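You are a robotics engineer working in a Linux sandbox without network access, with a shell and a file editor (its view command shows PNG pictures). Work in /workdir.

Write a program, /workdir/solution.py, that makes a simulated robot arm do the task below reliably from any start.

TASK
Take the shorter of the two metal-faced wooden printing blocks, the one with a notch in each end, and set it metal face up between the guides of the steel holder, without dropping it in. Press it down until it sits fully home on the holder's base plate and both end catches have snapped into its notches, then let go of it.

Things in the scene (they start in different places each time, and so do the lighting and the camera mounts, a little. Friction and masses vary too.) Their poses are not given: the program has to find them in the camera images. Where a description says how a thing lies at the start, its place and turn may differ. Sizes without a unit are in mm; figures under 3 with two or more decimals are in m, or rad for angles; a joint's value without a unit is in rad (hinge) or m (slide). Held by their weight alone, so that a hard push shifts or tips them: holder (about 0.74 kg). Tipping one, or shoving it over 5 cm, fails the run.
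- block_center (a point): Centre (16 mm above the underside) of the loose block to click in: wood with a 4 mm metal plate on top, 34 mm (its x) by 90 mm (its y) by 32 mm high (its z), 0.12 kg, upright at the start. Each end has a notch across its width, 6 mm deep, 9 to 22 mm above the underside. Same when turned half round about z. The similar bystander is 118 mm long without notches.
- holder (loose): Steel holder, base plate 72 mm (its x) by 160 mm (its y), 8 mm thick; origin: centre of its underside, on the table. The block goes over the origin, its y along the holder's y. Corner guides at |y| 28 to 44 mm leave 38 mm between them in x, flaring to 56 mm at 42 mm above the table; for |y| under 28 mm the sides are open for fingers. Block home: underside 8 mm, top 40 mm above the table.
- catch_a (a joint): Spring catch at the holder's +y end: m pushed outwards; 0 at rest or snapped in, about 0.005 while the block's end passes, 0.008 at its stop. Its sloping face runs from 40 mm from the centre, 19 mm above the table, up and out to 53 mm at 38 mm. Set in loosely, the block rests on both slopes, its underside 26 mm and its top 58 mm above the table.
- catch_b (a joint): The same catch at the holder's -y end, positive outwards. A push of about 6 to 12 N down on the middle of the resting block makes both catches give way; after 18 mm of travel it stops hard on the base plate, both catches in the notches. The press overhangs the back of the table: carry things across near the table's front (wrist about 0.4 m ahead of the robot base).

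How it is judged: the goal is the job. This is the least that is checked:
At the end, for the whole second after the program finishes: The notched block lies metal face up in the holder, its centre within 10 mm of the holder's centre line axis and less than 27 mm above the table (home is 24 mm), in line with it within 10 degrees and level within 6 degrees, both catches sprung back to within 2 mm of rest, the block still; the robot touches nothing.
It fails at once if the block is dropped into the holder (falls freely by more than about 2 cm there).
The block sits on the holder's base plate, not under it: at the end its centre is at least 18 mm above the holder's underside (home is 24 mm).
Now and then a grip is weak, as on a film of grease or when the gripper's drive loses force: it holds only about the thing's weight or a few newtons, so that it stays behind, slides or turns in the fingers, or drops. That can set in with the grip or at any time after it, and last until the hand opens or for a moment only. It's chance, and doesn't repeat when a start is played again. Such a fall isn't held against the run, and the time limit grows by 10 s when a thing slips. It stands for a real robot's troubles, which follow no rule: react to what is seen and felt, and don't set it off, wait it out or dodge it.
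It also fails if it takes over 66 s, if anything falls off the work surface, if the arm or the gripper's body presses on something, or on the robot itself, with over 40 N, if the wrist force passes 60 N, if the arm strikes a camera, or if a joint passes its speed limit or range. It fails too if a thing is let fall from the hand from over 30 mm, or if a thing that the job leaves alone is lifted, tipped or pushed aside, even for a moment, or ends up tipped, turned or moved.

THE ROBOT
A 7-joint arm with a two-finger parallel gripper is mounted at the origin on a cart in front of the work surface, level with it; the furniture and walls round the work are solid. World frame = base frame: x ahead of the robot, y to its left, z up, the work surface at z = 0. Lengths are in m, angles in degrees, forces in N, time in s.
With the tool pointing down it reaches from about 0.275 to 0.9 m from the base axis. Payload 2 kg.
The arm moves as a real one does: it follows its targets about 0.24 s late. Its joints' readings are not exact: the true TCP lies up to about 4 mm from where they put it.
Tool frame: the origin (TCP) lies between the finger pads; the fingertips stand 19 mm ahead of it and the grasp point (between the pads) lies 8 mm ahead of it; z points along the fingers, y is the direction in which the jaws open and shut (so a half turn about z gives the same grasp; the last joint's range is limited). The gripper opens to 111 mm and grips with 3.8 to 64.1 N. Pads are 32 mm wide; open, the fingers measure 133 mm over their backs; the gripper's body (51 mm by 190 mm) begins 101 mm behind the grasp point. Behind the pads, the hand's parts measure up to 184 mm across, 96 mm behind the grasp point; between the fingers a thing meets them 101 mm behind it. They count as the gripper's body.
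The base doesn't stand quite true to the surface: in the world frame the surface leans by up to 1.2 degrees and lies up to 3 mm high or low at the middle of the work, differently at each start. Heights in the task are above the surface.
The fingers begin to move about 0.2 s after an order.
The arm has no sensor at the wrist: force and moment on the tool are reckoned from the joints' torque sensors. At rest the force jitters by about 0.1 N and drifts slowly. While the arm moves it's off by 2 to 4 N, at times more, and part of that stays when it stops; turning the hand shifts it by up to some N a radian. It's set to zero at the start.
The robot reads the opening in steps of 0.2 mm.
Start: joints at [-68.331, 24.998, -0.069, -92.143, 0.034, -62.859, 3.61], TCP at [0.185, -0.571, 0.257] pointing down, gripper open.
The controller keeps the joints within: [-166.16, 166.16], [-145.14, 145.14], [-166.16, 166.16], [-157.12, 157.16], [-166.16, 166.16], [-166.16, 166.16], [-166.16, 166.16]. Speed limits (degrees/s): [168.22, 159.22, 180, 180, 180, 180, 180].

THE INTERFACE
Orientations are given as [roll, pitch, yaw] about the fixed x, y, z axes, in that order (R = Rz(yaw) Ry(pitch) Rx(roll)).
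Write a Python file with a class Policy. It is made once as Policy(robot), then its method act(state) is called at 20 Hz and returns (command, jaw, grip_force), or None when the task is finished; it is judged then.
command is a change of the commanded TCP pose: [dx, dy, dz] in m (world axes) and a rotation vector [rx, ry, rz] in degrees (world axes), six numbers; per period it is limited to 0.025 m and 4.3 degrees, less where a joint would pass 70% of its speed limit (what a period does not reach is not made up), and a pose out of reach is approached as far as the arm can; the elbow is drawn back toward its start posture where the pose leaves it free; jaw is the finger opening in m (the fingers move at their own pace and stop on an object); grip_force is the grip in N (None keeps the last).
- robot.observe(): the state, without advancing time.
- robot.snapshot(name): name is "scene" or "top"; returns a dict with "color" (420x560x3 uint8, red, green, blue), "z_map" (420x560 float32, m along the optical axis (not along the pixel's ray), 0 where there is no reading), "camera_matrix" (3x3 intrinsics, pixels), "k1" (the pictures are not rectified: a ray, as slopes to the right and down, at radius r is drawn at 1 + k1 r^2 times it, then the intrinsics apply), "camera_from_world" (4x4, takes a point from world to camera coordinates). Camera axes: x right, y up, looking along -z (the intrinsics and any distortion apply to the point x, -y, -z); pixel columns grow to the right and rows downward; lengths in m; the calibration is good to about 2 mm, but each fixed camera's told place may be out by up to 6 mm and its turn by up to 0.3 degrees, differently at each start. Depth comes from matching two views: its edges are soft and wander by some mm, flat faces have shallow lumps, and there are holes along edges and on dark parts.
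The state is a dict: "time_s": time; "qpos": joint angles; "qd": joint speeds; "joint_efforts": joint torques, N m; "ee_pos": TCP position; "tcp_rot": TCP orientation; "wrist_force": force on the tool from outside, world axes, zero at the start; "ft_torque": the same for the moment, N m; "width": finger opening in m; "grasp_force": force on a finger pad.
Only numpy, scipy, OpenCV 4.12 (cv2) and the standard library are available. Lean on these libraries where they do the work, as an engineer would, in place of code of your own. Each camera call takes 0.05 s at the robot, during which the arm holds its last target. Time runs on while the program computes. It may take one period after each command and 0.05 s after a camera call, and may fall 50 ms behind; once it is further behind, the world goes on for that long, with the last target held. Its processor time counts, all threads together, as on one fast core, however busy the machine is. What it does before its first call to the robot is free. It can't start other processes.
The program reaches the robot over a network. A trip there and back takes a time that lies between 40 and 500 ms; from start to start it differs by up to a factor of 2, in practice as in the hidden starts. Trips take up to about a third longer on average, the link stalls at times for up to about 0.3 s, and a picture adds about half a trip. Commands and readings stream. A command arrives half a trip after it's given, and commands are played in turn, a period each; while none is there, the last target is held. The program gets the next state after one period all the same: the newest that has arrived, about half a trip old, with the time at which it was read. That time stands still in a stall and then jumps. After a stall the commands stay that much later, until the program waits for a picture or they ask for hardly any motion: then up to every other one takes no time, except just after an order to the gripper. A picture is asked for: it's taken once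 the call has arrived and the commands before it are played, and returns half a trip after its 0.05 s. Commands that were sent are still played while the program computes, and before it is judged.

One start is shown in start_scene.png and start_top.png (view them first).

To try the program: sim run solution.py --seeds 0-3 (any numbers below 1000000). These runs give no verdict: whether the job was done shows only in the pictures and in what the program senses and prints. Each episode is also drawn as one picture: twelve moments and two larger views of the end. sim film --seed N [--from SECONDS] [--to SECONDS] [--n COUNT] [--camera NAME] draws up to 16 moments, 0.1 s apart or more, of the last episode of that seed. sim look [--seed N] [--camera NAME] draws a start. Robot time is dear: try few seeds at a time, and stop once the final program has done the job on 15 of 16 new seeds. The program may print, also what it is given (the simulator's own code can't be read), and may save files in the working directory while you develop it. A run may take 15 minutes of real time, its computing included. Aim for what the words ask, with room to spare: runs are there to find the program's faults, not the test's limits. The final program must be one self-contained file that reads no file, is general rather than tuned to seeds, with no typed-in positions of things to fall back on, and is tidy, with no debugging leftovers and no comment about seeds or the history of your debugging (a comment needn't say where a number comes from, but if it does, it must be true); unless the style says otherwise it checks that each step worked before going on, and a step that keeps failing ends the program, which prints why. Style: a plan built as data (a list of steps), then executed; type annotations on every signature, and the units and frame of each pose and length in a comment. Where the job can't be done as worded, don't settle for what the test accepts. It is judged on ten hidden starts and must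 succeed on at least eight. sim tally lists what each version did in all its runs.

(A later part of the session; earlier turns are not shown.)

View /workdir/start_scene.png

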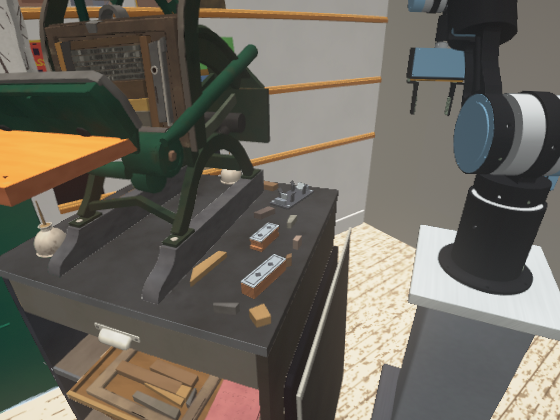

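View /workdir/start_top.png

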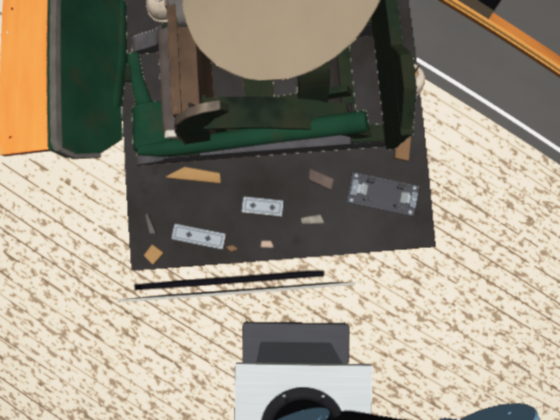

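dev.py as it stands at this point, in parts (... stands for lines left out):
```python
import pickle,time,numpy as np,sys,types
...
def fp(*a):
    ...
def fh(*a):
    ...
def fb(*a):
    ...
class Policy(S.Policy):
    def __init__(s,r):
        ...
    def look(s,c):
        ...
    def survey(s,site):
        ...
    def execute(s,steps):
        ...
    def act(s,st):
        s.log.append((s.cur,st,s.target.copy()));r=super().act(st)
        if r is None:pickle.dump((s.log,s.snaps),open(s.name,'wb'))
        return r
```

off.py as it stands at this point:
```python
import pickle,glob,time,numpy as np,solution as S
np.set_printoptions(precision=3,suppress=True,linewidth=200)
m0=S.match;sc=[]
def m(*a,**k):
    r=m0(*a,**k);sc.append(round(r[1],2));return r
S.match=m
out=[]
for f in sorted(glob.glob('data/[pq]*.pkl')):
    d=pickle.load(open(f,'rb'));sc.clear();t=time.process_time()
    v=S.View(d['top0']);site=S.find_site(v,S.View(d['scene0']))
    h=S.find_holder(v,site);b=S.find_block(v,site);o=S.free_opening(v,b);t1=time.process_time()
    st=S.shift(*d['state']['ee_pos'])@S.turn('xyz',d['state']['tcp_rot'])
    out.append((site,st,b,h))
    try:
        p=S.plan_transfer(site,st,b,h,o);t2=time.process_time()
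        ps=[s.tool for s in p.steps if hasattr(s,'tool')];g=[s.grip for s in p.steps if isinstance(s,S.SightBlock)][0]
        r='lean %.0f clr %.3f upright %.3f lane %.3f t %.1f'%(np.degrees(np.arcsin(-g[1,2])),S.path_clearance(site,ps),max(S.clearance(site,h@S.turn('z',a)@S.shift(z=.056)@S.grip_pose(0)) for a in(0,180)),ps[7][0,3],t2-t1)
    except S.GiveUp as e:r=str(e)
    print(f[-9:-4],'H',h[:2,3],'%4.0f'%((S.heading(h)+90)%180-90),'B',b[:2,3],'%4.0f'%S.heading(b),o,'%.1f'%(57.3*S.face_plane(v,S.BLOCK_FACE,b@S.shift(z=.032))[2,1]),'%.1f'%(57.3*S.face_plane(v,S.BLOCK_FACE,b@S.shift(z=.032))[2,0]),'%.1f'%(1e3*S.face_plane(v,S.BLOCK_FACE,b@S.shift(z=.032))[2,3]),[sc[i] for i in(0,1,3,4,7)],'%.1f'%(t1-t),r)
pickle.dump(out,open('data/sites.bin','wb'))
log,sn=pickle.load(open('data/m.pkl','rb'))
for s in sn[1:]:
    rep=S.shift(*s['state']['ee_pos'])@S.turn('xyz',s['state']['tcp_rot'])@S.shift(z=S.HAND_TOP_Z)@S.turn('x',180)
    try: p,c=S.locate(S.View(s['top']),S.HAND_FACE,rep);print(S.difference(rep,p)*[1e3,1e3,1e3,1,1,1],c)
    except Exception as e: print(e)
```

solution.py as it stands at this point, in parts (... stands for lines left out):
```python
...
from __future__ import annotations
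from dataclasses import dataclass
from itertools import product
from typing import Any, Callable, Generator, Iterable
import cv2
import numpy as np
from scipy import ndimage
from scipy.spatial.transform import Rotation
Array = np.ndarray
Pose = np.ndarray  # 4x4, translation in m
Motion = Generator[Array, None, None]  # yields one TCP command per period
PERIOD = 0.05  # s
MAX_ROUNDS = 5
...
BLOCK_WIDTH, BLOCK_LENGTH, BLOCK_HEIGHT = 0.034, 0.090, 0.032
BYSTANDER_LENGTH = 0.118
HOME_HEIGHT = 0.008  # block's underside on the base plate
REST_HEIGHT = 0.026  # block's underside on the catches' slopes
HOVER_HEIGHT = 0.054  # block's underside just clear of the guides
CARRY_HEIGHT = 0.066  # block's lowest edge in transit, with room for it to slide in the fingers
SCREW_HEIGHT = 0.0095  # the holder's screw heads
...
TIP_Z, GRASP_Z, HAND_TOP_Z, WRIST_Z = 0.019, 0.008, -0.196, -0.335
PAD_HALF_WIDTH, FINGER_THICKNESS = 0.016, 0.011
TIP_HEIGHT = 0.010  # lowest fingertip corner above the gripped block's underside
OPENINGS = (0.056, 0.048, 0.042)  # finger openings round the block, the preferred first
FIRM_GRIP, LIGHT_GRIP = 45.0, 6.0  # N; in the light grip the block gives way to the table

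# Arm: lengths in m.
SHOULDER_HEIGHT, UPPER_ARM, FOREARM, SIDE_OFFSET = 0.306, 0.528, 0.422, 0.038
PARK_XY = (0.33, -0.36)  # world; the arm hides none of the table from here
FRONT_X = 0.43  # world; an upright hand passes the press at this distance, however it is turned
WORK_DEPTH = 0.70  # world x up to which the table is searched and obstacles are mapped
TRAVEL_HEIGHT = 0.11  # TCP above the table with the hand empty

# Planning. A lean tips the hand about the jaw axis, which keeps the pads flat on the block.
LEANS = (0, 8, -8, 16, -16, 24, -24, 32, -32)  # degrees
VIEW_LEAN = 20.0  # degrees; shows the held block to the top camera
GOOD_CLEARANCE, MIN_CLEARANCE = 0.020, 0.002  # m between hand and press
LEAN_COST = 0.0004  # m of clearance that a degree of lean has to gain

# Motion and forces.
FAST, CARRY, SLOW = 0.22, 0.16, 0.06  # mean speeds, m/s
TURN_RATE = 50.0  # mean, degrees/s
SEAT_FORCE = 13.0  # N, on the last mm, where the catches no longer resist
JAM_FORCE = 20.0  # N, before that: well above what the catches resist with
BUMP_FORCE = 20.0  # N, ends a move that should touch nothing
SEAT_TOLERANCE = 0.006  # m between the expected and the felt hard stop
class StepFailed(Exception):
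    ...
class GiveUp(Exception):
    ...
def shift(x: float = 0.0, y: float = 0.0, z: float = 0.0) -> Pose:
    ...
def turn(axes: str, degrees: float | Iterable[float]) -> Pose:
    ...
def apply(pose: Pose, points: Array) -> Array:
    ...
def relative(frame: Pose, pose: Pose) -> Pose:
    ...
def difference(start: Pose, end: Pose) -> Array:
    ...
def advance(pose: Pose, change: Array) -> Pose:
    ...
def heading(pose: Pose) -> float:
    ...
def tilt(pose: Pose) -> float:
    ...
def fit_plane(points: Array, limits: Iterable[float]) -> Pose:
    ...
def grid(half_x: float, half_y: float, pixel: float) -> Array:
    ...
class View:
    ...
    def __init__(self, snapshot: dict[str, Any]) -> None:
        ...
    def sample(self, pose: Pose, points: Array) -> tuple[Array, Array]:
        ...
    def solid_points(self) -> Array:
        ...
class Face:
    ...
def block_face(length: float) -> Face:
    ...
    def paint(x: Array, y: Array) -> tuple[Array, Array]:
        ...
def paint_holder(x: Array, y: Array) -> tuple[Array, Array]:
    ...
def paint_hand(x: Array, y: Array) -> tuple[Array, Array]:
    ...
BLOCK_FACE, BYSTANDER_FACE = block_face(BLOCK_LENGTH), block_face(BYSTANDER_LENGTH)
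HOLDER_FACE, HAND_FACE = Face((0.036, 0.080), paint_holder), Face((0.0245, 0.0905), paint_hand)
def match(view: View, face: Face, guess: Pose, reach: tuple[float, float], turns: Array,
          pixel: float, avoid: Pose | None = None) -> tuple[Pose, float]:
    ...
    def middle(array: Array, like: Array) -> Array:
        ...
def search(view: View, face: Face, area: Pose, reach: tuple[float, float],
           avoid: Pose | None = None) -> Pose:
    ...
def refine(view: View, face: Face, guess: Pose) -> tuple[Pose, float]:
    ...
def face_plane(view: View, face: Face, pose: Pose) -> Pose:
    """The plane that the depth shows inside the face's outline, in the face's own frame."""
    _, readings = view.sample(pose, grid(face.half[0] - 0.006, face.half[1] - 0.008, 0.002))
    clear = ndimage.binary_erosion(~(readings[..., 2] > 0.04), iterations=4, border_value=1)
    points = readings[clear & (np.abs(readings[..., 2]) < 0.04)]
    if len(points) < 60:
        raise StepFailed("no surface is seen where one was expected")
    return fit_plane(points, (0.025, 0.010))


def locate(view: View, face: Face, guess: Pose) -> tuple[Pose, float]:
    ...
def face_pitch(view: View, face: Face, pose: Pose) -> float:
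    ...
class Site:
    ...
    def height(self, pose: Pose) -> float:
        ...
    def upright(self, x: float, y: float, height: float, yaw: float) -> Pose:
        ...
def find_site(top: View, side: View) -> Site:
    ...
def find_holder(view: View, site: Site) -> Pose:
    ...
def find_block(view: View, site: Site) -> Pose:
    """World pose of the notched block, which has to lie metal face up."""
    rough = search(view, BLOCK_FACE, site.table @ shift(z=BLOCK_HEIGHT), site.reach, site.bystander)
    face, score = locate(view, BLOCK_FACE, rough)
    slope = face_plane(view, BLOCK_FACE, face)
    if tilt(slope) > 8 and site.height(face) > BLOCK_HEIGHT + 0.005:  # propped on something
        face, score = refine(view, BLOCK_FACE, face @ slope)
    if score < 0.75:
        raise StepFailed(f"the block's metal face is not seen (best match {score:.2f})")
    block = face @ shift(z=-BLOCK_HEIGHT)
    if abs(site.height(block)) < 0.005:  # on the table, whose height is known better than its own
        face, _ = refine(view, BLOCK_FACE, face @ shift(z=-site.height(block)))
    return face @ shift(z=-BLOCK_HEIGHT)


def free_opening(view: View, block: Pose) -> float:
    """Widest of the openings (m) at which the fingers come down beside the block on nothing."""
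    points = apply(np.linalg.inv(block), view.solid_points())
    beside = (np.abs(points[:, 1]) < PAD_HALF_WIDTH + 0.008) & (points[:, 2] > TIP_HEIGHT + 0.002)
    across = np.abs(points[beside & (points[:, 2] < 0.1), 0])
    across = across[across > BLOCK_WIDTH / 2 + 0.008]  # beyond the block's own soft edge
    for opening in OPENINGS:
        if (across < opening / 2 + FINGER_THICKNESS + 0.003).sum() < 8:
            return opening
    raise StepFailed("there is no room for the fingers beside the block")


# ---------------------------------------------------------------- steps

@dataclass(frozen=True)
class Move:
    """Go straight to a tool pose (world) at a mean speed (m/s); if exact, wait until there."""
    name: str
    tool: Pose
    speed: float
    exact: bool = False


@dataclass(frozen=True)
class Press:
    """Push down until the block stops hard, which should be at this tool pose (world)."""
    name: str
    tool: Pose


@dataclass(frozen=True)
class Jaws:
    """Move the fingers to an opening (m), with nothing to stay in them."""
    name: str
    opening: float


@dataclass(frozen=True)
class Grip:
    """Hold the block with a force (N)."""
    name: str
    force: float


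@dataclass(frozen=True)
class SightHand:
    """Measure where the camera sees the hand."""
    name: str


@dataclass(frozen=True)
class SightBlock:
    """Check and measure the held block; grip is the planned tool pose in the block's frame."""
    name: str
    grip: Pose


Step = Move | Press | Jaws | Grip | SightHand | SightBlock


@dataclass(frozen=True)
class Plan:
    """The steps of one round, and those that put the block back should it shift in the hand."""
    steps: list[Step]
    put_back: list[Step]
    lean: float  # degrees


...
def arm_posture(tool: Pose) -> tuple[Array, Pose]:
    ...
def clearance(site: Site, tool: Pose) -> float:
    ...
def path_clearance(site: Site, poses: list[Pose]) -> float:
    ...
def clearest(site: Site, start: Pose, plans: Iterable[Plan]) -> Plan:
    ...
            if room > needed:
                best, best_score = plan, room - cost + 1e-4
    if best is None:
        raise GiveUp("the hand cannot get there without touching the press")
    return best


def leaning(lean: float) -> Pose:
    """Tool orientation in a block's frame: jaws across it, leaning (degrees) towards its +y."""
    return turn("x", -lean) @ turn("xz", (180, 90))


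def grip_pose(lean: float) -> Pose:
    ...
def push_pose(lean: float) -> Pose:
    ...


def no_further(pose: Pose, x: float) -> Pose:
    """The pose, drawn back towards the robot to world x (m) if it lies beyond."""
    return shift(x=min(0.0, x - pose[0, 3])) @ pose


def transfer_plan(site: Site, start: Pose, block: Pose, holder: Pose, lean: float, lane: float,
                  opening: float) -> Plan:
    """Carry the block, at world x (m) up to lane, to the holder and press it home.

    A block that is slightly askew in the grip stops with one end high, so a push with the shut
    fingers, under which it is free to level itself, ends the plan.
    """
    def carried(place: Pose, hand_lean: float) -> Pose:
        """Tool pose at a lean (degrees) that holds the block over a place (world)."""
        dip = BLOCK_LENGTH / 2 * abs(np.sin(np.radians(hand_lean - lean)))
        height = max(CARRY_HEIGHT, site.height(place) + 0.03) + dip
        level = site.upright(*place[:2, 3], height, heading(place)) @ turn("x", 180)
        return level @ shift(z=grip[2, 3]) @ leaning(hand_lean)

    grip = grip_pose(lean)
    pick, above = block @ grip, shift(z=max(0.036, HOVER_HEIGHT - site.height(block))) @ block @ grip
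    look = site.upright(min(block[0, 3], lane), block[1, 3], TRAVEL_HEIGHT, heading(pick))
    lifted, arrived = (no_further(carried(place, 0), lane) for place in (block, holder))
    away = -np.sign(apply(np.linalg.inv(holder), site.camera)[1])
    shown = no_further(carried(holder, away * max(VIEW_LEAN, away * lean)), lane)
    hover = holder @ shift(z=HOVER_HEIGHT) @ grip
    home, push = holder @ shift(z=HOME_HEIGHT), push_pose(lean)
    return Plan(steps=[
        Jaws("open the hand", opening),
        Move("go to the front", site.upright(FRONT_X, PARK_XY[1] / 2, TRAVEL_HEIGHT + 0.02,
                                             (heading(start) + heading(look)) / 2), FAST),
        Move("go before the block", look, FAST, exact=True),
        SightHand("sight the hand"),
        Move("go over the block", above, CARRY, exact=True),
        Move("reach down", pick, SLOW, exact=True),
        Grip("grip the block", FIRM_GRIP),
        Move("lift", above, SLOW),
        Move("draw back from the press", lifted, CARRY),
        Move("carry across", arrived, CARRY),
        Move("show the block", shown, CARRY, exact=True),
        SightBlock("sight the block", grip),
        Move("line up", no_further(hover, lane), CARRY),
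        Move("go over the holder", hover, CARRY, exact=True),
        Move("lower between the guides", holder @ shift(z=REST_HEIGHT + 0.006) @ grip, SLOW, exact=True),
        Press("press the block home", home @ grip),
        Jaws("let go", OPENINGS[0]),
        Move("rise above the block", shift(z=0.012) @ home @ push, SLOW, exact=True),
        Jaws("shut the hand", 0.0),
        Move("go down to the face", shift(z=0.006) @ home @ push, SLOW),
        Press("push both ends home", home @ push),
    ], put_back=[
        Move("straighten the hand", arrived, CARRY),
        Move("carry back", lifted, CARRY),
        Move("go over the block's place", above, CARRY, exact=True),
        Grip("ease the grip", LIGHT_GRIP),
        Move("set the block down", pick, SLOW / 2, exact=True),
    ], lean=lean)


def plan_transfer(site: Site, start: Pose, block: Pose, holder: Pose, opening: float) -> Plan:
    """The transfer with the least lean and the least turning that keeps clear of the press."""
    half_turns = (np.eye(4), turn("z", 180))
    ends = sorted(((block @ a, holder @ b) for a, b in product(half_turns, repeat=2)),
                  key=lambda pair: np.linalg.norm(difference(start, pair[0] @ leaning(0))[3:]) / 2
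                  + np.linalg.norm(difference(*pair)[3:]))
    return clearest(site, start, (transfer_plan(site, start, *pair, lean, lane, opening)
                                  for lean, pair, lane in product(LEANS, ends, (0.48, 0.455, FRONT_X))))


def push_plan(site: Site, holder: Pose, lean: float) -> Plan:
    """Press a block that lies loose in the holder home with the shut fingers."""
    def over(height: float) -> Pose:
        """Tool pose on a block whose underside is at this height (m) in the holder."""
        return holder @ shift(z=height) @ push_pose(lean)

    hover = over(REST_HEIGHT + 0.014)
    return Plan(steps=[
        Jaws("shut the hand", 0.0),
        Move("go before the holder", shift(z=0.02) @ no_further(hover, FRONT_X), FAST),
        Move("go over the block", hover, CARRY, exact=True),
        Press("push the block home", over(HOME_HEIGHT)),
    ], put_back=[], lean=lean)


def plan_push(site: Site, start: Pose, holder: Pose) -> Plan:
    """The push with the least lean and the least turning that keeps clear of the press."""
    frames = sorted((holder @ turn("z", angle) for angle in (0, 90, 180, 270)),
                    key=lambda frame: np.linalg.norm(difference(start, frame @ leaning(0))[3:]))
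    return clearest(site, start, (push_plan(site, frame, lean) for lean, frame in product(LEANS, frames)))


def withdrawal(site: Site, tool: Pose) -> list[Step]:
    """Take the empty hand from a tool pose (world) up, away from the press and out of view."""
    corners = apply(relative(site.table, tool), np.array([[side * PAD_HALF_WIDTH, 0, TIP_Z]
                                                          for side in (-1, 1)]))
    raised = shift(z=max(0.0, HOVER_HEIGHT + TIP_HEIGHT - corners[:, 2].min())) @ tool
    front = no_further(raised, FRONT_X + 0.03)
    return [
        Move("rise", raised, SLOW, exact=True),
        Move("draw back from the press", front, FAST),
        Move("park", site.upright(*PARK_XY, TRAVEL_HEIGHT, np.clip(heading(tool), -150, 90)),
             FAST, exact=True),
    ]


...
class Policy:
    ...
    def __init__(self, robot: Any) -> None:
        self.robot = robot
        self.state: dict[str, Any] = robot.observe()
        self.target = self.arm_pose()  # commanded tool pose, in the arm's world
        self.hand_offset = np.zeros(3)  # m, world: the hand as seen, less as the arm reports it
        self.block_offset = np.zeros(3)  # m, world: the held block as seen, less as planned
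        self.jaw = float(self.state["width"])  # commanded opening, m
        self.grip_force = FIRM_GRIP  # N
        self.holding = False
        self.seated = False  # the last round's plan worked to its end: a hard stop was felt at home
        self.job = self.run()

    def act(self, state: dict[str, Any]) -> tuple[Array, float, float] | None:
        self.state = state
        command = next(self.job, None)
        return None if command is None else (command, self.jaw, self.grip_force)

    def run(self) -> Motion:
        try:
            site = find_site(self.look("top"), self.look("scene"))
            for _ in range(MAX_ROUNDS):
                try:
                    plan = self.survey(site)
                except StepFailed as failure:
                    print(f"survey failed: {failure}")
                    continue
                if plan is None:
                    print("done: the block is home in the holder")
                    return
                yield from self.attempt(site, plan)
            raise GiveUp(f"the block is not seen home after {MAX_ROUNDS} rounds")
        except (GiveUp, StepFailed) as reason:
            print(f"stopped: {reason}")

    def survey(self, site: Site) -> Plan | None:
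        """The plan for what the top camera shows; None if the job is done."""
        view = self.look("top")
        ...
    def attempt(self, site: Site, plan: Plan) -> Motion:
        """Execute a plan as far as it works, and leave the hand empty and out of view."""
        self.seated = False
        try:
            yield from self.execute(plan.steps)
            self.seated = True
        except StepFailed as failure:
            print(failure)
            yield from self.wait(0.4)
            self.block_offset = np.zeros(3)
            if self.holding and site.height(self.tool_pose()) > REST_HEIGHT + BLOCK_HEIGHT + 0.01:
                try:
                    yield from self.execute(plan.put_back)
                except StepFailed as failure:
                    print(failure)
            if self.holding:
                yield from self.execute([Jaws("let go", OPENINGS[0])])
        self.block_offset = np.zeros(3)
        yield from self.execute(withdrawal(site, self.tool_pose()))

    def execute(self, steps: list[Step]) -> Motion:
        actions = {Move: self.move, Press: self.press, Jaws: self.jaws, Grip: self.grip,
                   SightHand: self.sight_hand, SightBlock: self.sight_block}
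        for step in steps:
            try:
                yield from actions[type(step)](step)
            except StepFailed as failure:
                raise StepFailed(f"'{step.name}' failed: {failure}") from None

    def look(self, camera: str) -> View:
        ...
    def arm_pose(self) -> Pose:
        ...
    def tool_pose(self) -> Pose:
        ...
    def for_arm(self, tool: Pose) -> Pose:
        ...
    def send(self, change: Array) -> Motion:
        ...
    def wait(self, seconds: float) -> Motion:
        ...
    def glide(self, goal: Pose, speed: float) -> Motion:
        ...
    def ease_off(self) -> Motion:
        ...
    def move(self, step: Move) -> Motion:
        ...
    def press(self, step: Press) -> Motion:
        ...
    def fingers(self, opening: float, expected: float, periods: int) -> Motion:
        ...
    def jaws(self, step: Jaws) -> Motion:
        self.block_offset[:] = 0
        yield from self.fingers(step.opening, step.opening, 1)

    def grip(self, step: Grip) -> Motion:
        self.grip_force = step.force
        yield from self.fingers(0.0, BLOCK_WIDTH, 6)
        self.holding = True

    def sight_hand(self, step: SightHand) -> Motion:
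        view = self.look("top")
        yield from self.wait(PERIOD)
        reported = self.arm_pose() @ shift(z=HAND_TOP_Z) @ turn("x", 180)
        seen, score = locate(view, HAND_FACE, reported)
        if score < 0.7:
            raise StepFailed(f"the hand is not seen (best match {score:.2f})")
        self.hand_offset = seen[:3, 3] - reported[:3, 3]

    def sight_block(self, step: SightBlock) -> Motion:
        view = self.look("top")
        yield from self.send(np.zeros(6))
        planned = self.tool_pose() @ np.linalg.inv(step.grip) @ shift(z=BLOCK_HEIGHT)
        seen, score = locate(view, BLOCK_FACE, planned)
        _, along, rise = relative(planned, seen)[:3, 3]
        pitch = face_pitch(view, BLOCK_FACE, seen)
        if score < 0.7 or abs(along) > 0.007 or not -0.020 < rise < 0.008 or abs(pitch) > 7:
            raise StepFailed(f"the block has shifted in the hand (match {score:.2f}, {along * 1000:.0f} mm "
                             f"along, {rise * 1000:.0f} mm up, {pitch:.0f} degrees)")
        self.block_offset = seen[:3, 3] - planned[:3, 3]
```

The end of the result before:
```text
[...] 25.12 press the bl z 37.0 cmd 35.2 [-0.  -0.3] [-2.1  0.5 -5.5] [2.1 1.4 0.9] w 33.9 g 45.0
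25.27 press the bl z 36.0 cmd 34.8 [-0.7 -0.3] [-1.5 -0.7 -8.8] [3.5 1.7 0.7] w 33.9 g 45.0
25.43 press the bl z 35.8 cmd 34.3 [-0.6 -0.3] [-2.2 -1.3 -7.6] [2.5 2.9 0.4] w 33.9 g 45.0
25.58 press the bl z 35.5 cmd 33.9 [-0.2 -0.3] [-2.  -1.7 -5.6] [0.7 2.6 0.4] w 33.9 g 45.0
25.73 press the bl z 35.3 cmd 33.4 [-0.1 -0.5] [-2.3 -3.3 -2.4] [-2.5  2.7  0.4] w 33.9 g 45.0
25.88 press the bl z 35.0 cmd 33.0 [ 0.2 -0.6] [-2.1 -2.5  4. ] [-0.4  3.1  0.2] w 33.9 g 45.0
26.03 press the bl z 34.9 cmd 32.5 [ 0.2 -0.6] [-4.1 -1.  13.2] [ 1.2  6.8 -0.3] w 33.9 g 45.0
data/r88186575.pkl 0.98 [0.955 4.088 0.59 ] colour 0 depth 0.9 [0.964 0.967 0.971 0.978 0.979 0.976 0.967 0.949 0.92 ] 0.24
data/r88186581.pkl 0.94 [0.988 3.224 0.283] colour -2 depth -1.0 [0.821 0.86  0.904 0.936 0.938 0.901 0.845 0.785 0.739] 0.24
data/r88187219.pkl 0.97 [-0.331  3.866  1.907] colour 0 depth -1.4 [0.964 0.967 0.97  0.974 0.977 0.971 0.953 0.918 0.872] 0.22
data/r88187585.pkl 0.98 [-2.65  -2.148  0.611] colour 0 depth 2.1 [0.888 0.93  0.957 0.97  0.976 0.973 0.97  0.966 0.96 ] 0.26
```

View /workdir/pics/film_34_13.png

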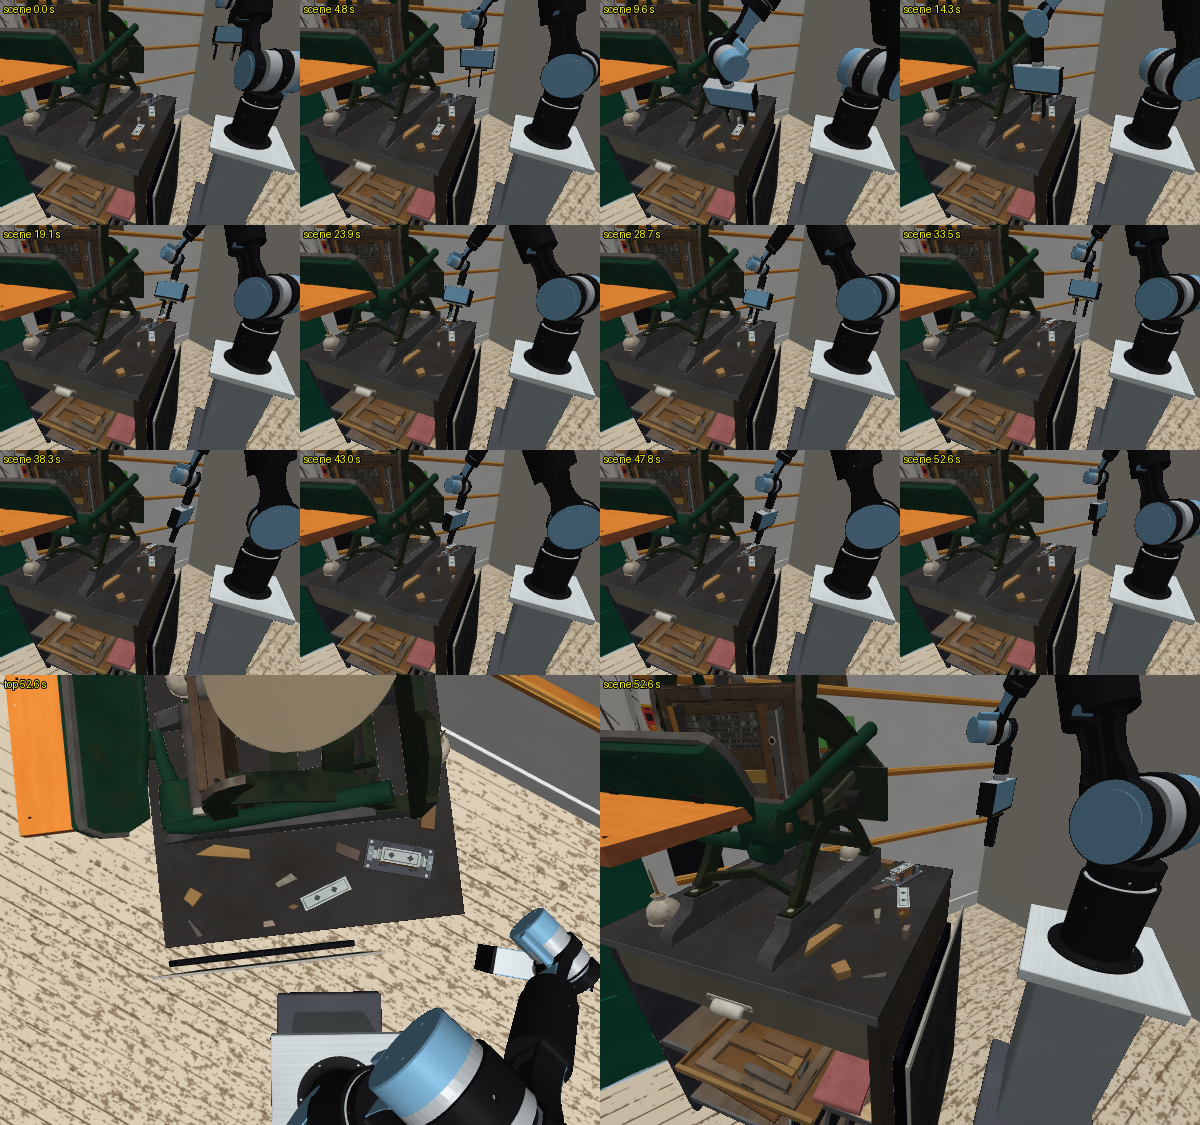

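```bash
cd /workdir; python3 - <<'E'
s=open('dev.py').read()
s=s.replace("        if r is None:pickle","""        if r is None:
            w=[(l[0],l[1]['time_s'],l[1]['grasp_force']) for l in s.log if 1e-3<l[1]['grasp_force']<40 and 0.03<l[1]['width']<.0345]
            if len(w)>2:print('WEAK',w[0],w[-1])
        if r is None:pickle""")
open('dev.py','w').write(s)
E
sim run dev.py --seeds 100-107 | grep -v drawn
```

```text
seed 100: ran (32.77 s, 2.46 s of it while the program computed)
  peaks (forces smoothed over 0.04 s; joint_speed as a share of its limit): {'wrist_N': 20.12, 'joint_speed': 0.3}
  printed:
    data/r89310144.pkl
    block in holder [ 113.9 -168.1   -0. ] yaw 88.6 tilt 0.0 holder moved [0. 0.]
    1.8 survey lean 0
    6.9 sight the hand [-3.3 -7.9  0.6] [0. 0. 0.]
    pitch 4.0
    15.1 sight the block [-3.3 -7.9  0.6] [-0.1  1.1  0.7]
    22.8 press the block home low 0.8 Fmax [-2.9  0.2 15.8]
    27.1 push both ends home low 1.7 Fmax [-0.8  1.8 15.7]
    block in holder [-0.3 -0.8  7.5] yaw -0.2 tilt 0.0 holder moved [-1.3 -3.4]
    31.4 survey lean None
    done: the block is home in the holder
seed 101: ran (35.17 s, 2.47 s of it while the program computed)
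  peaks (forces smoothed over 0.04 s; joint_speed as a share of its limit): {'wrist_N': 24.46, 'joint_speed': 0.24}
  printed:
    data/r89309407.pkl
    block in holder [-22.3 382.3  -0. ] yaw 10.7 tilt 0.0 holder moved [0. 0.]
    2.0 survey lean 0
    7.7 sight the hand [-3.1 -1.6  1.1] [0. 0. 0.]
    pitch 0.0
    17.1 sight the block [-3.1 -1.6  1.1] [1.1 3.1 0.8]
    24.5 press the block home low 1.0 Fmax [-3.2  5.  14.8]
    28.9 push both ends home low 1.8 Fmax [-2.6  2.  15.8]
    block in holder [-0.4 -0.3  7.8] yaw -0.4 tilt 0.0 holder moved [-0.6  2.4]
    33.8 survey lean None
    done: the block is home in the holder
seed 102: ran (34.42 s, 2.15 s of it while the program computed)
  peaks (forces smoothed over 0.04 s; joint_speed as a share of its limit): {'wrist_N': 28.23, 'joint_speed': 0.42}
  printed:
    data/r89308849.pkl
    block in holder [  92.6 -360.7   -0. ] yaw -87.2 tilt 0.0 holder moved [0. 0.]
    1.7 survey lean 0
    7.7 sight the hand [5.3 3.  4. ] [0. 0. 0.]
    pitch 0.0
    16.2 sight the block [5.3 3.  4. ] [-0.9  5.9 -0.2]
    23.4 press the block home low 0.9 Fmax [-4.4  2.6 15.6]
    28.4 push both ends home low 0.0 Fmax [-1.9  1.3 17.6]
    block in holder [0.7 0.1 7.1] yaw 0.0 tilt 0.0 holder moved [-0.  2.]
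    33.1 survey lean None
    done: the block is home in the holder
seed 103: ran (34.74 s, 2.63 s of it while the program computed)
  peaks (forces smoothed over 0.04 s; joint_speed as a share of its limit): {'wrist_N': 22.72, 'joint_speed': 0.25}
  printed:
    data/r89314220.pkl
    block in holder [ 33.7 202.2  -0. ] yaw -6.9 tilt 0.0 holder moved [0. 0.]
    1.9 survey lean 0
    7.6 sight the hand [-2.5  9.  -0.8] [0. 0. 0.]
    pitch 2.0
    15.7 sight the block [-2.5  9.  -0.8] [ 1.9  1.8 -2.5]
    24.2 press the block home low -0.7 Fmax [-4.7  5.3 17.2]
    28.4 push both ends home low 2.4 Fmax [-1.   1.3 16.2]
    block in holder [ 0.6 -1.4  7.5] yaw -0.4 tilt 0.0 holder moved [-0.8  1.1]
    33.4 survey lean None
    done: the block is home in the holder
seed 104: ran (33.56 s, 2.25 s of it while the program computed)
  peaks (forces smoothed over 0.04 s; joint_speed as a share of its limit): {'wrist_N': 20.63, 'joint_speed': 0.28}
  printed:
    data/r89688896.pkl
    block in holder [  43.7 -243.7   -0. ] yaw 35.4 tilt 0.0 holder moved [0. 0.]
    1.6 survey lean 0
    6.8 sight the hand [-7.1  0.5 -1.6] [0. 0. 0.]
    pitch 0.0
    15.3 sight the block [-7.1  0.5 -1.6] [-0.7  2.9 -0.6]
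    23.3 press the block home low -0.1 Fmax [-2.5  2.1 15.8]
    27.8 push both ends home low 0.9 Fmax [-1.2  1.2 15.7]
    block in holder [-0.6 -0.4  7.4] yaw -0.2 tilt 0.0 holder moved [-1.2 -2.9]
    32.2 survey lean None
    done: the block is home in the holder
seed 105: ran (34.24 s, 2.48 s of it while the program computed)
  peaks (forces smoothed over 0.04 s; joint_speed as a share of its limit): {'wrist_N': 20.97, 'joint_speed': 0.43}
  printed:
    data/r89724033.pkl
    block in holder [-56.3 376.7  -0. ] yaw -5.7 tilt 0.0 holder moved [0. 0.]
    1.9 survey lean 16
    7.7 sight the hand [2.1 5.3 1.3] [0. 0. 0.]
    pitch -2.0
    17.4 sight the block [2.1 5.3 1.3] [0.6 5.  1.4]
    24.5 press the block home low 3.3 Fmax [-2.7  3.6 14.6]
    28.5 push both ends home low 2.8 Fmax [-2.4  2.1 15.6]
    block in holder [ 0.4 -0.1  6. ] yaw -1.0 tilt 0.0 holder moved [-1.  -1.3]
    32.9 survey lean None
    done: the block is home in the holder
seed 106: ran (33.53 s, 2.21 s of it while the program computed)
  peaks (forces smoothed over 0.04 s; joint_speed as a share of its limit): {'wrist_N': 21.78, 'joint_speed': 0.27}
  printed:
    data/r89735386.pkl
    block in holder [-52.4 201.6  -0. ] yaw 20.4 tilt 0.0 holder moved [0. 0.]
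    1.9 survey lean 0
    7.7 sight the hand [-2.8 -4.6 -2.8] [0. 0. 0.]
    pitch 2.0
    15.7 sight the block [-2.8 -4.6 -2.8] [ 0.3  4.4 -3.8]
    23.3 press the block home low 2.1 Fmax [-3.7  4.9 15. ]
    27.5 push both ends home low 1.7 Fmax [-1.6  2.3 16.1]
    block in holder [-0.6 -1.2  7.8] yaw -0.2 tilt 0.0 holder moved [-0.1 -0.3]
    32.2 survey lean None
    done: the block is home in the holder
seed 107: ran (32.3 s, 2.56 s of it while the program computed)
  peaks (forces smoothed over 0.04 s; joint_speed as a share of its limit): {'wrist_N': 23.0, 'joint_speed': 0.46}
  printed:
    data/r89749063.pkl
    block in holder [ 41.4 331.2  -0. ] yaw -89.3 tilt 0.0 holder moved [0. 0.]
    1.8 survey lean 0
    7.6 sight the hand [-5.7 -3.2  0.3] [0. 0. 0.]
    pitch 0.0
    15.7 sight the block [-5.7 -3.2  0.3] [-0.1  1.9  1.9]
    22.4 press the block home low 1.2 Fmax [-2.4  5.5 15.7]
    26.8 push both ends home low 1.1 Fmax [-1.3  3.  18.6]
    block in holder [-0.8 -1.1  7.1] yaw -0.4 tilt 0.0 holder moved [-0.4  3.2]
    31.0 survey lean None
    done: the block is home in the holder
8 run
```

```bash
cd /workdir; python3 - <<'E'
s=open('solution.py').read()
def rep(a,b):
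    global s
    assert s.count(a)==1,a
    s=s.replace(a,b)
rep("        self.block_offset[:] = 0\n","        self.block_offset[2] = 0.0  # how deep the block sat in the fingers no longer matters\n")
rep("abs(along) > 0.007 or not -0.020 < rise < 0.008 or abs(pitch) > 7","abs(along) > 0.010 or not -0.020 < rise < 0.010 or abs(pitch) > 9")
open('solution.py','w').write(s)
for name,step,delay in(('carry','carry across',22),('show','show the block',8),('lift','lift',0),('over','go over the holder',4),('back','',0)):
    open(f'inj_{name}.py','w').write(open('dev.py').read()+f'''
Base=Policy
class Policy(Base):
    n=0;done=False
    def sight_block(s,st):
        if {name=='back'} and not s.done:
            s.done=True;raise S.StepFailed('INJECTED')
        yield from super().sight_block(st)
    def act(s,st):
        r=super().act(st)
        if r and (s.cur=={step!r} and s.cur or s.n>{delay}):
            s.n+=1
            if {delay}<s.n<{delay}+{18 if name=='lift' else 7}: r=(r[0],.037,r[2])
        return r
''')
E
(sim run inj_carry.py --seeds 101,105; sim run inj_show.py --seeds 104,106; sim run inj_back.py --seeds 105; sim run inj_lift.py --seeds 102 ) 2>&1
```

```text
seed 101: ran (23.92 s, 4.34 s of it while the program computed)
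  peaks (forces smoothed over 0.04 s; joint_speed as a share of its limit): {'wrist_N': 1.31, 'joint_speed': 0.24}
  printed:
    data/r90445645.pkl
    block in holder [-22.3 382.3   0. ] yaw 10.7 tilt 0.0 holder moved [0. 0.]
    1.7 survey lean 0
    7.5 sight the hand [-3.  -1.6  0.4] [0. 0. 0.]
    'carry across' failed: the block slipped out of the fingers
    survey failed: no surface is seen where one was expected
    survey failed: no surface is seen where one was expected
    survey failed: no surface is seen where one was expected
    survey failed: no surface is seen where one was expected
    stopped: the block is not seen home after 5 rounds
seed 105: stopped at 66.00 s: out of time (66.0 s, 5.27 s of it while the program computed)
  peaks (forces smoothed over 0.04 s; joint_speed as a share of its limit): {'wrist_N': 5.87, 'joint_speed': 0.42}
  printed:
    data/r90445254.pkl
    block in holder [-56.3 376.7  -0. ] yaw -5.7 tilt 0.0 holder moved [0. 0.]
    1.7 survey lean 16
    7.5 sight the hand [2.1 5.3 1.4] [0. 0. 0.]
    'carry across' failed: the block slipped out of the fingers
    block in holder [  2.1 172.6   0. ] yaw -4.5 tilt 0.0 holder moved [0. 0.]
    20.8 survey lean 16
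    25.1 sight the hand [0.8 6.  0.1] [0. 0. 0.]
    pitch -14.0
    'sight the block' failed: the block has shifted in the hand (match 0.61, -17 mm along, -3 mm up, -14 degrees)
    block in holder [  3.4 172.3   0. ] yaw -5.5 tilt 0.0 holder moved [0. 0.]
    46.2 survey lean -32
    50.0 sight the hand [0.9 6.3 0.6] [0. 0. 0.]
    pitch -12.0
    'sight the block' failed: the block has shifted in the hand (match 0.60, -18 mm along, -3 mm up, -12 degrees)
seed 101 drawn, picture: /workdir/pics/film_44_101.png
seed 105 drawn, picture: /workdir/pics/film_44_105.png
2 run
seed 104: ran (22.17 s, 3.71 s of it while the program computed)
  peaks (forces smoothed over 0.04 s; joint_speed as a share of its limit): {'wrist_N': 1.97, 'joint_speed': 0.28}
  printed:
    data/r91240496.pkl
    block in holder [  43.6 -243.5   -0. ] yaw 35.4 tilt 0.0 holder moved [0. 0.]
    1.6 survey lean 0
    6.8 sight the hand [-7.1  0.5 -1.4] [0. 0. 0.]
    'show the block' failed: the block slipped out of the fingers
    survey failed: no surface is seen where one was expected
    survey failed: no surface is seen where one was expected
    survey failed: no surface is seen where one was expected
    survey failed: no surface is seen where one was expected
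    stopped: the block is not seen home after 5 rounds
seed 106: ran (23.36 s, 4.28 s of it while the program computed)
  peaks (forces smoothed over 0.04 s; joint_speed as a share of its limit): {'wrist_N': 1.44, 'joint_speed': 0.27}
  printed:
    data/r91239851.pkl
    block in holder [-52.5 201.7  -0. ] yaw 20.4 tilt 0.0 holder moved [0. 0.]
    2.1 survey lean 0
    7.8 sight the hand [-2.8 -4.8 -2.3] [0. 0. 0.]
    'show the block' failed: the block slipped out of the fingers
    survey failed: no surface is seen where one was expected
    survey failed: no surface is seen where one was expected
    survey failed: no surface is seen where one was expected
    survey failed: no surface is seen where one was expected
    stopped: the block is not seen home after 5 rounds
seed 104 drawn, picture: /workdir/pics/film_46_104.png
seed 106 drawn, picture: /workdir/pics/film_46_106.png
2 run
seed 105: ran (60.47 s, 3.71 s of it while the program computed)
  peaks (forces smoothed over 0.04 s; joint_speed as a share of its limit): {'wrist_N': 20.44, 'joint_speed': 0.42}
  printed:
    data/r91602342.pkl
    block in holder [-56.4 376.6   0. ] yaw -5.7 tilt 0.0 holder moved [0. 0.]
    1.6 survey lean 16
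    7.4 sight the hand [2.1 5.3 1.6] [0. 0. 0.]
    'sight the block' failed: INJECTED
    block in holder [-55.9 376.7   0. ] yaw -6.1 tilt 0.0 holder moved [0. 0.]
    30.3 survey lean 16
    34.6 sight the hand [2.3 5.7 0.3] [0. 0. 0.]
    pitch -2.0
    43.1 sight the block [2.3 5.7 0.3] [-0.2  4.3  1.9]
    50.2 press the block home low 3.7 Fmax [-2.4  4.5 15.5]
    54.4 push both ends home low 1.8 Fmax [-3.5  1.2 15.4]
    block in holder [-0.2  0.   6.1] yaw -0.7 tilt 0.0 holder moved [-0. -1.]
    59.1 survey lean None
    done: the block is home in the holder
    WEAK ('set the block down', 21.1583, 5.998403441626579) ('let go', 50.5333, 0.9837325924308971)
seed 105 drawn, picture: /workdir/pics/film_47_105.png
1 run
seed 102: ran (64.03 s, 4.29 s of it while the program computed)
  peaks (forces smoothed over 0.04 s; joint_speed as a share of its limit): {'wrist_N': 24.04, 'joint_speed': 0.42}
  printed:
    data/r92273873.pkl
    block in holder [  92.6 -360.6   -0. ] yaw -87.2 tilt 0.0 holder moved [0. 0.]
    1.8 survey lean 0
    7.8 sight the hand [5.3 2.8 4.9] [0. 0. 0.]
    'carry across' failed: the block slipped out of the fingers
    block in holder [  92.8 -359.7    0. ] yaw -87.4 tilt 0.0 holder moved [0. 0.]
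    18.5 survey lean 0
    23.6 sight the hand [4.2 3.  4. ] [0. 0. 0.]
    'lift' failed: the block slipped out of the fingers
    block in holder [  93.4 -359.    -0. ] yaw -87.8 tilt 0.0 holder moved [0. 0.]
    33.0 survey lean 0
    38.0 sight the hand [4.3 3.2 4.5] [0. 0. 0.]
    pitch 0.0
    46.3 sight the block [4.3 3.2 4.5] [-0.3  4.   0. ]
    53.5 press the block home low 1.0 Fmax [-3.1  4.5 16.2]
    58.1 push both ends home low 0.5 Fmax [-1.2  1.3 17.1]
    block in holder [ 0.8 -0.   6.8] yaw 0.0 tilt 0.0 holder moved [-0.1  2.7]
    62.7 survey lean None
    done: the block is home in the holder
    WEAK ('grip the block', 26.625, 25.297037735581398) ('lift', 27.4833, 0.09199106294545345)
seed 102 drawn, picture: /workdir/pics/film_48_102.png
1 run
```

```bash
cd /workdir; cat > sh.py <<'E'
import pickle,sys,numpy as np,cv2
ims=[]
for a in sys.argv[1:]:
    f,*k=a.split(':');log,sn=pickle.load(open(f'data/{f}.pkl','rb'))
    for i in k:
        im=cv2.resize(sn[int(i)][2]['color'][120:280,130:460,::-1],None,fx=2.5,fy=2.5,interpolation=2);cv2.putText(im,f+' '+i+sn[int(i)][1],(0,20),0,.7,(0,255,0),2);ims.append(im)
if len(ims)%2:ims.append(ims[0]*0)
cv2.imwrite('a.png',np.vstack([np.hstack(ims[i:i+2]) for i in range(0,len(ims),2)]))
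E
python3 sh.py r90445645:2:-1 r91240496:-1 r91239851:-1; sim film --seed 101 --from 12 --to 14.5 --n 12
```

View /workdir/a.png

View /workdir/pics/film_44_105.png

```text
picture: /workdir/pics/part_0_101.png
```

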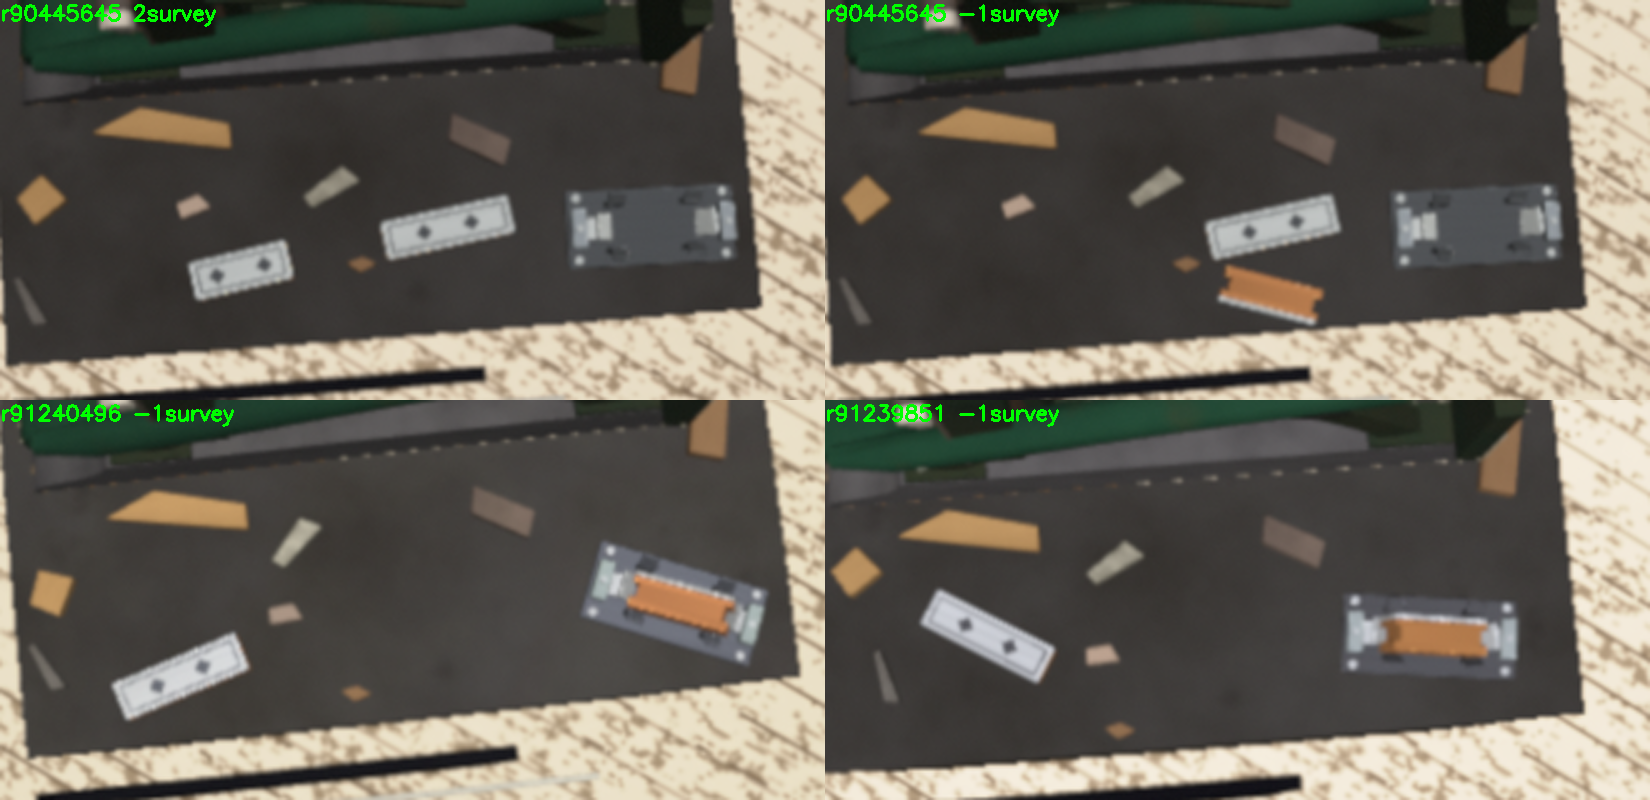

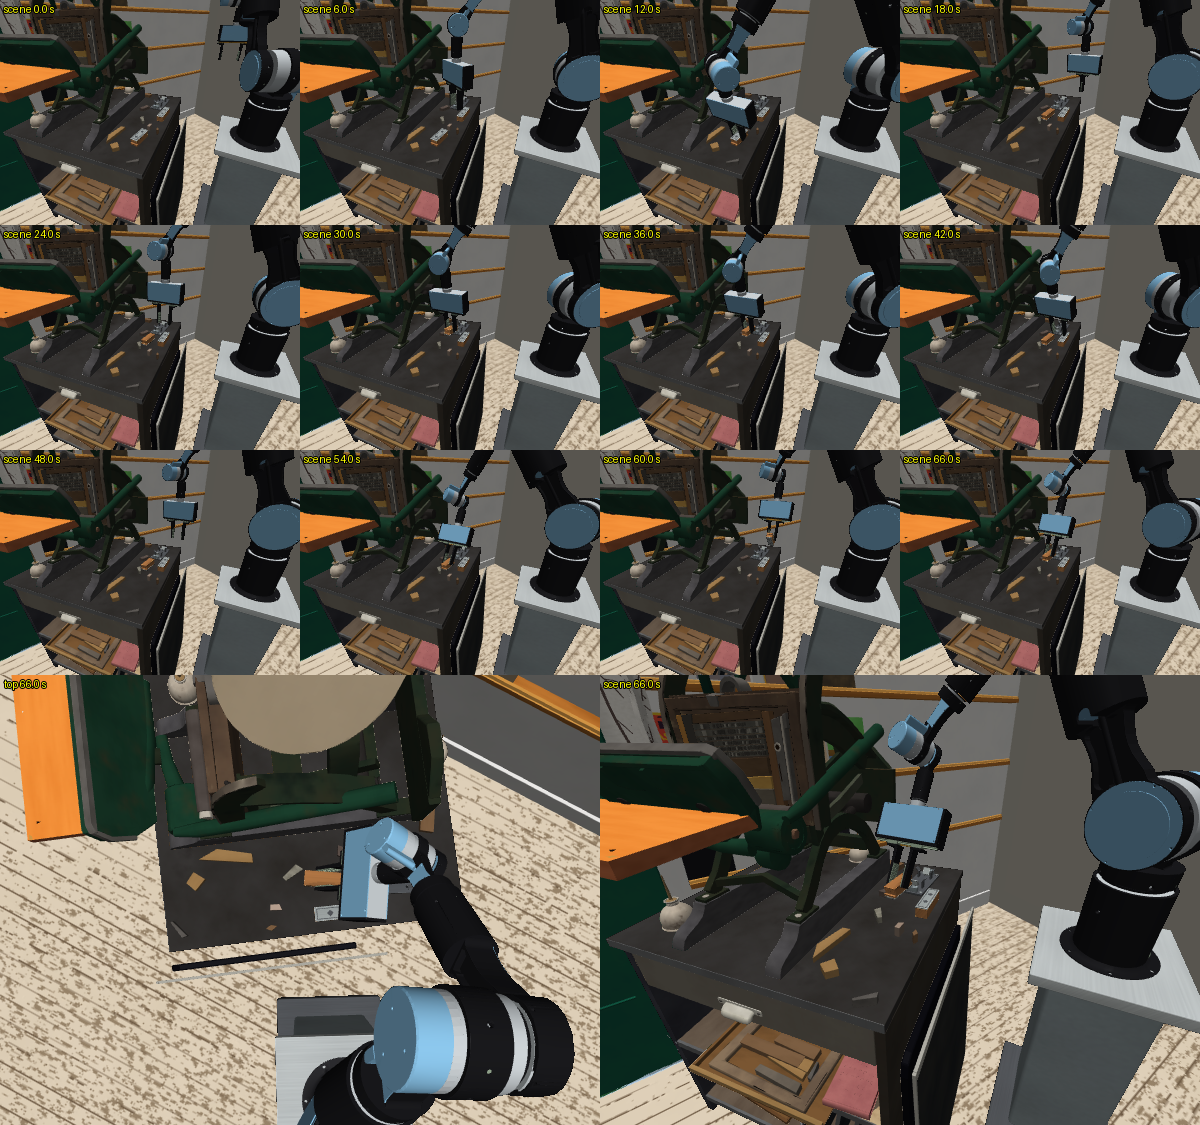

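```bash
cd /workdir; python3 - <<'E'
s=open('solution.py').read()
def rep(a,b):
    global s
    assert s.count(a)==1,a
    s=s.replace(a,b)
def between(a,b,new):
    global s
    i=s.index(a);j=s.index(b,i) if b else len(s)
    s=s[:i]+new+s[j:]
between('    """The steps of one round','    lean: float','''    """The steps of one round."""
    steps: list[Step]
''')
between('    ], put_back=[\n','def plan_transfer','''    ], lean=lean)


''')
rep("put_back=[], lean","lean")
rep('''holder: Pose, lean: float, lane: float,
                  opening: float) -> Plan:
    """Carry the block, at world x (m) up to lane, to the holder and press it home.

    A block''','''holder: Pose, opening: float,
                  lean: float, lane: float, over_holder: bool) -> Plan:
    """Carry the block, at world x (m) up to lane, to the holder and press it home.

    The held block is checked over the holder, which would catch it, or else in the lane.
    A block''')
rep("    shown = no_further(carried(holder, away * max(VIEW_LEAN, away * lean)), lane)\n","    stage = np.inf if over_holder else lane\n    shown = no_further(carried(holder, away * max(VIEW_LEAN, away * lean)), stage)\n")
rep("no_further(hover, lane)","no_further(hover, stage)")
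between("    return clearest(site, start, (transfer_plan","def push_plan",'''    choices = product(LEANS, ends, LANES, (True, False))
    return clearest(site, start, (transfer_plan(site, start, *pair, opening, lean, lane, over_holder)
                                  for lean, pair, lane, over_holder in choices))


''')
rep("VIEW_LEAN = 20.0","LANES = (0.48, 0.455, FRONT_X)  # world x (m) to carry at; further back, a fall stays on the table\nVIEW_LEAN = 20.0")
rep('''def withdrawal(''','''def way_back(done: list[Step]) -> list[Step]:
    """Retrace the steps done so far to where the block was gripped, and set it down there."""
    gripped = next(index for index, step in enumerate(done) if isinstance(step, Grip))
    pick, *trail = [step.tool for step in done[gripped - 1:] if isinstance(step, Move)]
    return [
        *(Move("carry the block back", tool, CARRY) for tool in reversed(trail)),
        Grip("ease the grip", LIGHT_GRIP),
        Move("set the block down", pick, SLOW / 2, exact=True),
    ]


def withdrawal(''')
between("        self.seated = False\n        try:\n            yield from self.execute(plan","    def execute",'''        self.seated = False
        done: list[Step] = []
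        try:
            for step in plan.steps:
                yield from self.execute([step])
                done.append(step)
            self.seated = True
        except StepFailed as failure:
            print(failure)
            yield from self.wait(0.4)
            yield from self.give_up_block(site, done)
        self.block_offset = np.zeros(3)
        yield from self.execute(withdrawal(site, self.tool_pose()))

    def give_up_block(self, site: Site, done: list[Step]) -> Motion:
        """Let go of a block still held: at once if it is down in the holder, else at its old place."""
        if self.holding and site.height(self.tool_pose()) > REST_HEIGHT + BLOCK_HEIGHT + 0.01:
            self.block_offset = np.zeros(3)
            try:
                yield from self.execute(way_back(done))
            except StepFailed as failure:
                print(failure)
        if self.holding and site.height(self.tool_pose()) > REST_HEIGHT + BLOCK_HEIGHT + 0.01:
            raise GiveUp("the block cannot be set down")
        if self.holding:
            yield from self.execute([Jaws("let go", OPENINGS[0])])

''')
rep("give_up_block(site, done)","set_block_free(site, done)");rep("def give_up_block","def set_block_free")
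s=s.replace("REST_HEIGHT + BLOCK_HEIGHT + 0.01:","RELEASE_HEIGHT:")
rep("TRAVEL_HEIGHT = 0.11","RELEASE_HEIGHT = 0.068  # TCP above the table up to which a held block is down in the holder\nTRAVEL_HEIGHT = 0.11")
rep('''        self.grip_force = step.force
        yield from self.fingers(0.0, BLOCK_WIDTH, 6)
        self.holding = True
''','''        self.grip_force = step.force
        if self.holding:
            yield from self.wait(0.4)
            return
        opening = self.jaw
        for _ in range(3):
            yield from self.fingers(0.0, BLOCK_WIDTH, 6)
            if self.state["grasp_force"] > 0.8 * step.force:
                self.holding = True
                return
            print(f"the grip is weak ({self.state['grasp_force']:.0f} N): gripping again")
            yield from self.fingers(opening, opening, 2)
        raise StepFailed("the grip stays weak")
''')
rep('''        raise StepFailed("no surface is seen where one was expected")''','''        raise StepFailed("the face looked for is not seen")''')
between("    face, score = locate(view, BLOCK_FACE, rough)","    block = face @",'''    try:
        face, score = locate(view, BLOCK_FACE, rough)
        slope = face_plane(view, BLOCK_FACE, face)
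        if tilt(slope) > 8 and site.height(face) > BLOCK_HEIGHT + 0.005:  # propped on something
            face, score = refine(view, BLOCK_FACE, face @ slope)
    except StepFailed:
        score = 0.0
    if score < 0.86:
        raise StepFailed("the notched block is not seen lying metal face up")
''')
rep('"the face looked for is not seen"','"there is no surface where the face should be"')
open('solution.py','w').write(s)
s=open('off.py').read()
s=s.replace("ps[7][0,3],t2-t1)","ps[7][0,3],t2-t1)+' direct %d'%(abs(ps[8][0,3]-ps[9][0,3])<1e-4 and abs(ps[8][0,3]-ps[7][0,3])<.02)")
open('off.py','w').write(s)
E
export OMP_NUM_THREADS=1 OPENBLAS_NUM_THREADS=1; python3 off.py | grep -o 'lean.*'
cat > sc.py <<'E'
import pickle,glob,numpy as np,solution as S
r0=S.refine;sc=[]
def r(*a):
    x=r0(*a);sc.append(round(x[1],2));return x
S.refine=r
for f in sorted(glob.glob('data/r*.pkl')):
    log,sn=pickle.load(open(f,'rb'));site=S.find_site(S.View(sn[0][2]),S.View(sn[1][2]));v=S.View(sn[-1][2]);sc.clear()
    S.find_holder(v,site)
    try:S.find_block(v,site);e=''
    except S.StepFailed as x:e=x
    print(f,sc,e)
E
python3 sc.py
```

```text
lean 0 clr 0.020 upright 0.041 lane 0.480 t 0.2 direct 0
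lean 8 clr 0.018 upright 0.059 lane 0.464 t 0.7 direct 1
lean 16 clr 0.020 upright 0.009 lane 0.521 t 0.5 direct 1
lean 8 clr 0.020 upright 0.005 lane 0.543 t 0.3 direct 1
lean 0 clr 0.020 upright 0.026 lane 0.496 t 0.1 direct 1
lean -24 clr 0.020 upright 0.001 lane 0.522 t 1.2 direct 1
lean 16 clr 0.020 upright 0.011 lane 0.566 t 0.3 direct 1
lean 0 clr 0.020 upright 0.022 lane 0.501 t 0.1 direct 1
lean 0 clr 0.014 upright 0.014 lane 0.510 t 0.2 direct 1
lean -16 clr 0.019 upright 0.000 lane 0.530 t 0.7 direct 1
lean 8 clr 0.020 upright 0.015 lane 0.524 t 0.3 direct 1
lean 0 clr 0.020 upright 0.041 lane 0.484 t 0.1 direct 1
lean 8 clr 0.020 upright 0.023 lane 0.497 t 0.4 direct 1
lean -24 clr 0.019 upright 0.000 lane 0.480 t 1.0 direct 0
lean 0 clr 0.020 upright 0.032 lane 0.497 t 0.1 direct 1
lean 16 clr 0.020 upright 0.003 lane 0.535 t 0.4 direct 1
lean 0 clr 0.020 upright 0.051 lane 0.475 t 0.1 direct 1
lean 0 clr 0.019 upright 0.019 lane 0.525 t 0.1 direct 1
lean 0 clr 0.020 upright 0.046 lane 0.472 t 0.1 direct 1
lean -8 clr 0.006 upright 0.003 lane 0.520 t 1.2 direct 1
lean 0 clr 0.020 upright 0.030 lane 0.491 t 0.1 direct 1
lean 0 clr 0.016 upright 0.016 lane 0.505 t 0.1 direct 1
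lean 16 clr 0.020 upright 0.004 lane 0.534 t 0.3 direct 1
lean 16 clr 0.017 upright 0.011 lane 0.547 t 0.9 direct 1
lean 8 clr 0.020 upright 0.013 lane 0.527 t 0.4 direct 1
lean 0 clr 0.020 upright 0.057 lane 0.468 t 0.1 direct 1
lean -16 clr 0.020 upright 0.007 lane 0.521 t 1.0 direct 1
lean 8 clr 0.020 upright 0.011 lane 0.526 t 0.2 direct 1
data/r86818187.pkl [0.97, 0.97] 
data/r88186575.pkl [0.99, 0.98] 
data/r88186581.pkl [0.98, 0.97] 
data/r88187219.pkl [0.99, 0.97] 
data/r88187585.pkl [0.99, 0.97] 
data/r89308849.pkl [0.99, 0.97] 
data/r89309407.pkl [0.99, 0.97] 
data/r89310144.pkl [0.98, 0.97] 
data/r89314220.pkl [0.98, 0.97] 
data/r89688896.pkl [0.96, 0.97] 
data/r89724033.pkl [0.96, 0.97] 
data/r89735386.pkl [0.99, 0.97] 
data/r89749063.pkl [0.99, 0.97] 
data/r90445645.pkl [0.99] the notched block is not seen lying metal face up
data/r91239851.pkl [0.99] the notched block is not seen lying metal face up
data/r91240496.pkl [0.96] the notched block is not seen lying metal face up
data/r91602342.pkl [0.95, 0.97] 
data/r92273873.pkl [0.99, 0.98]
```

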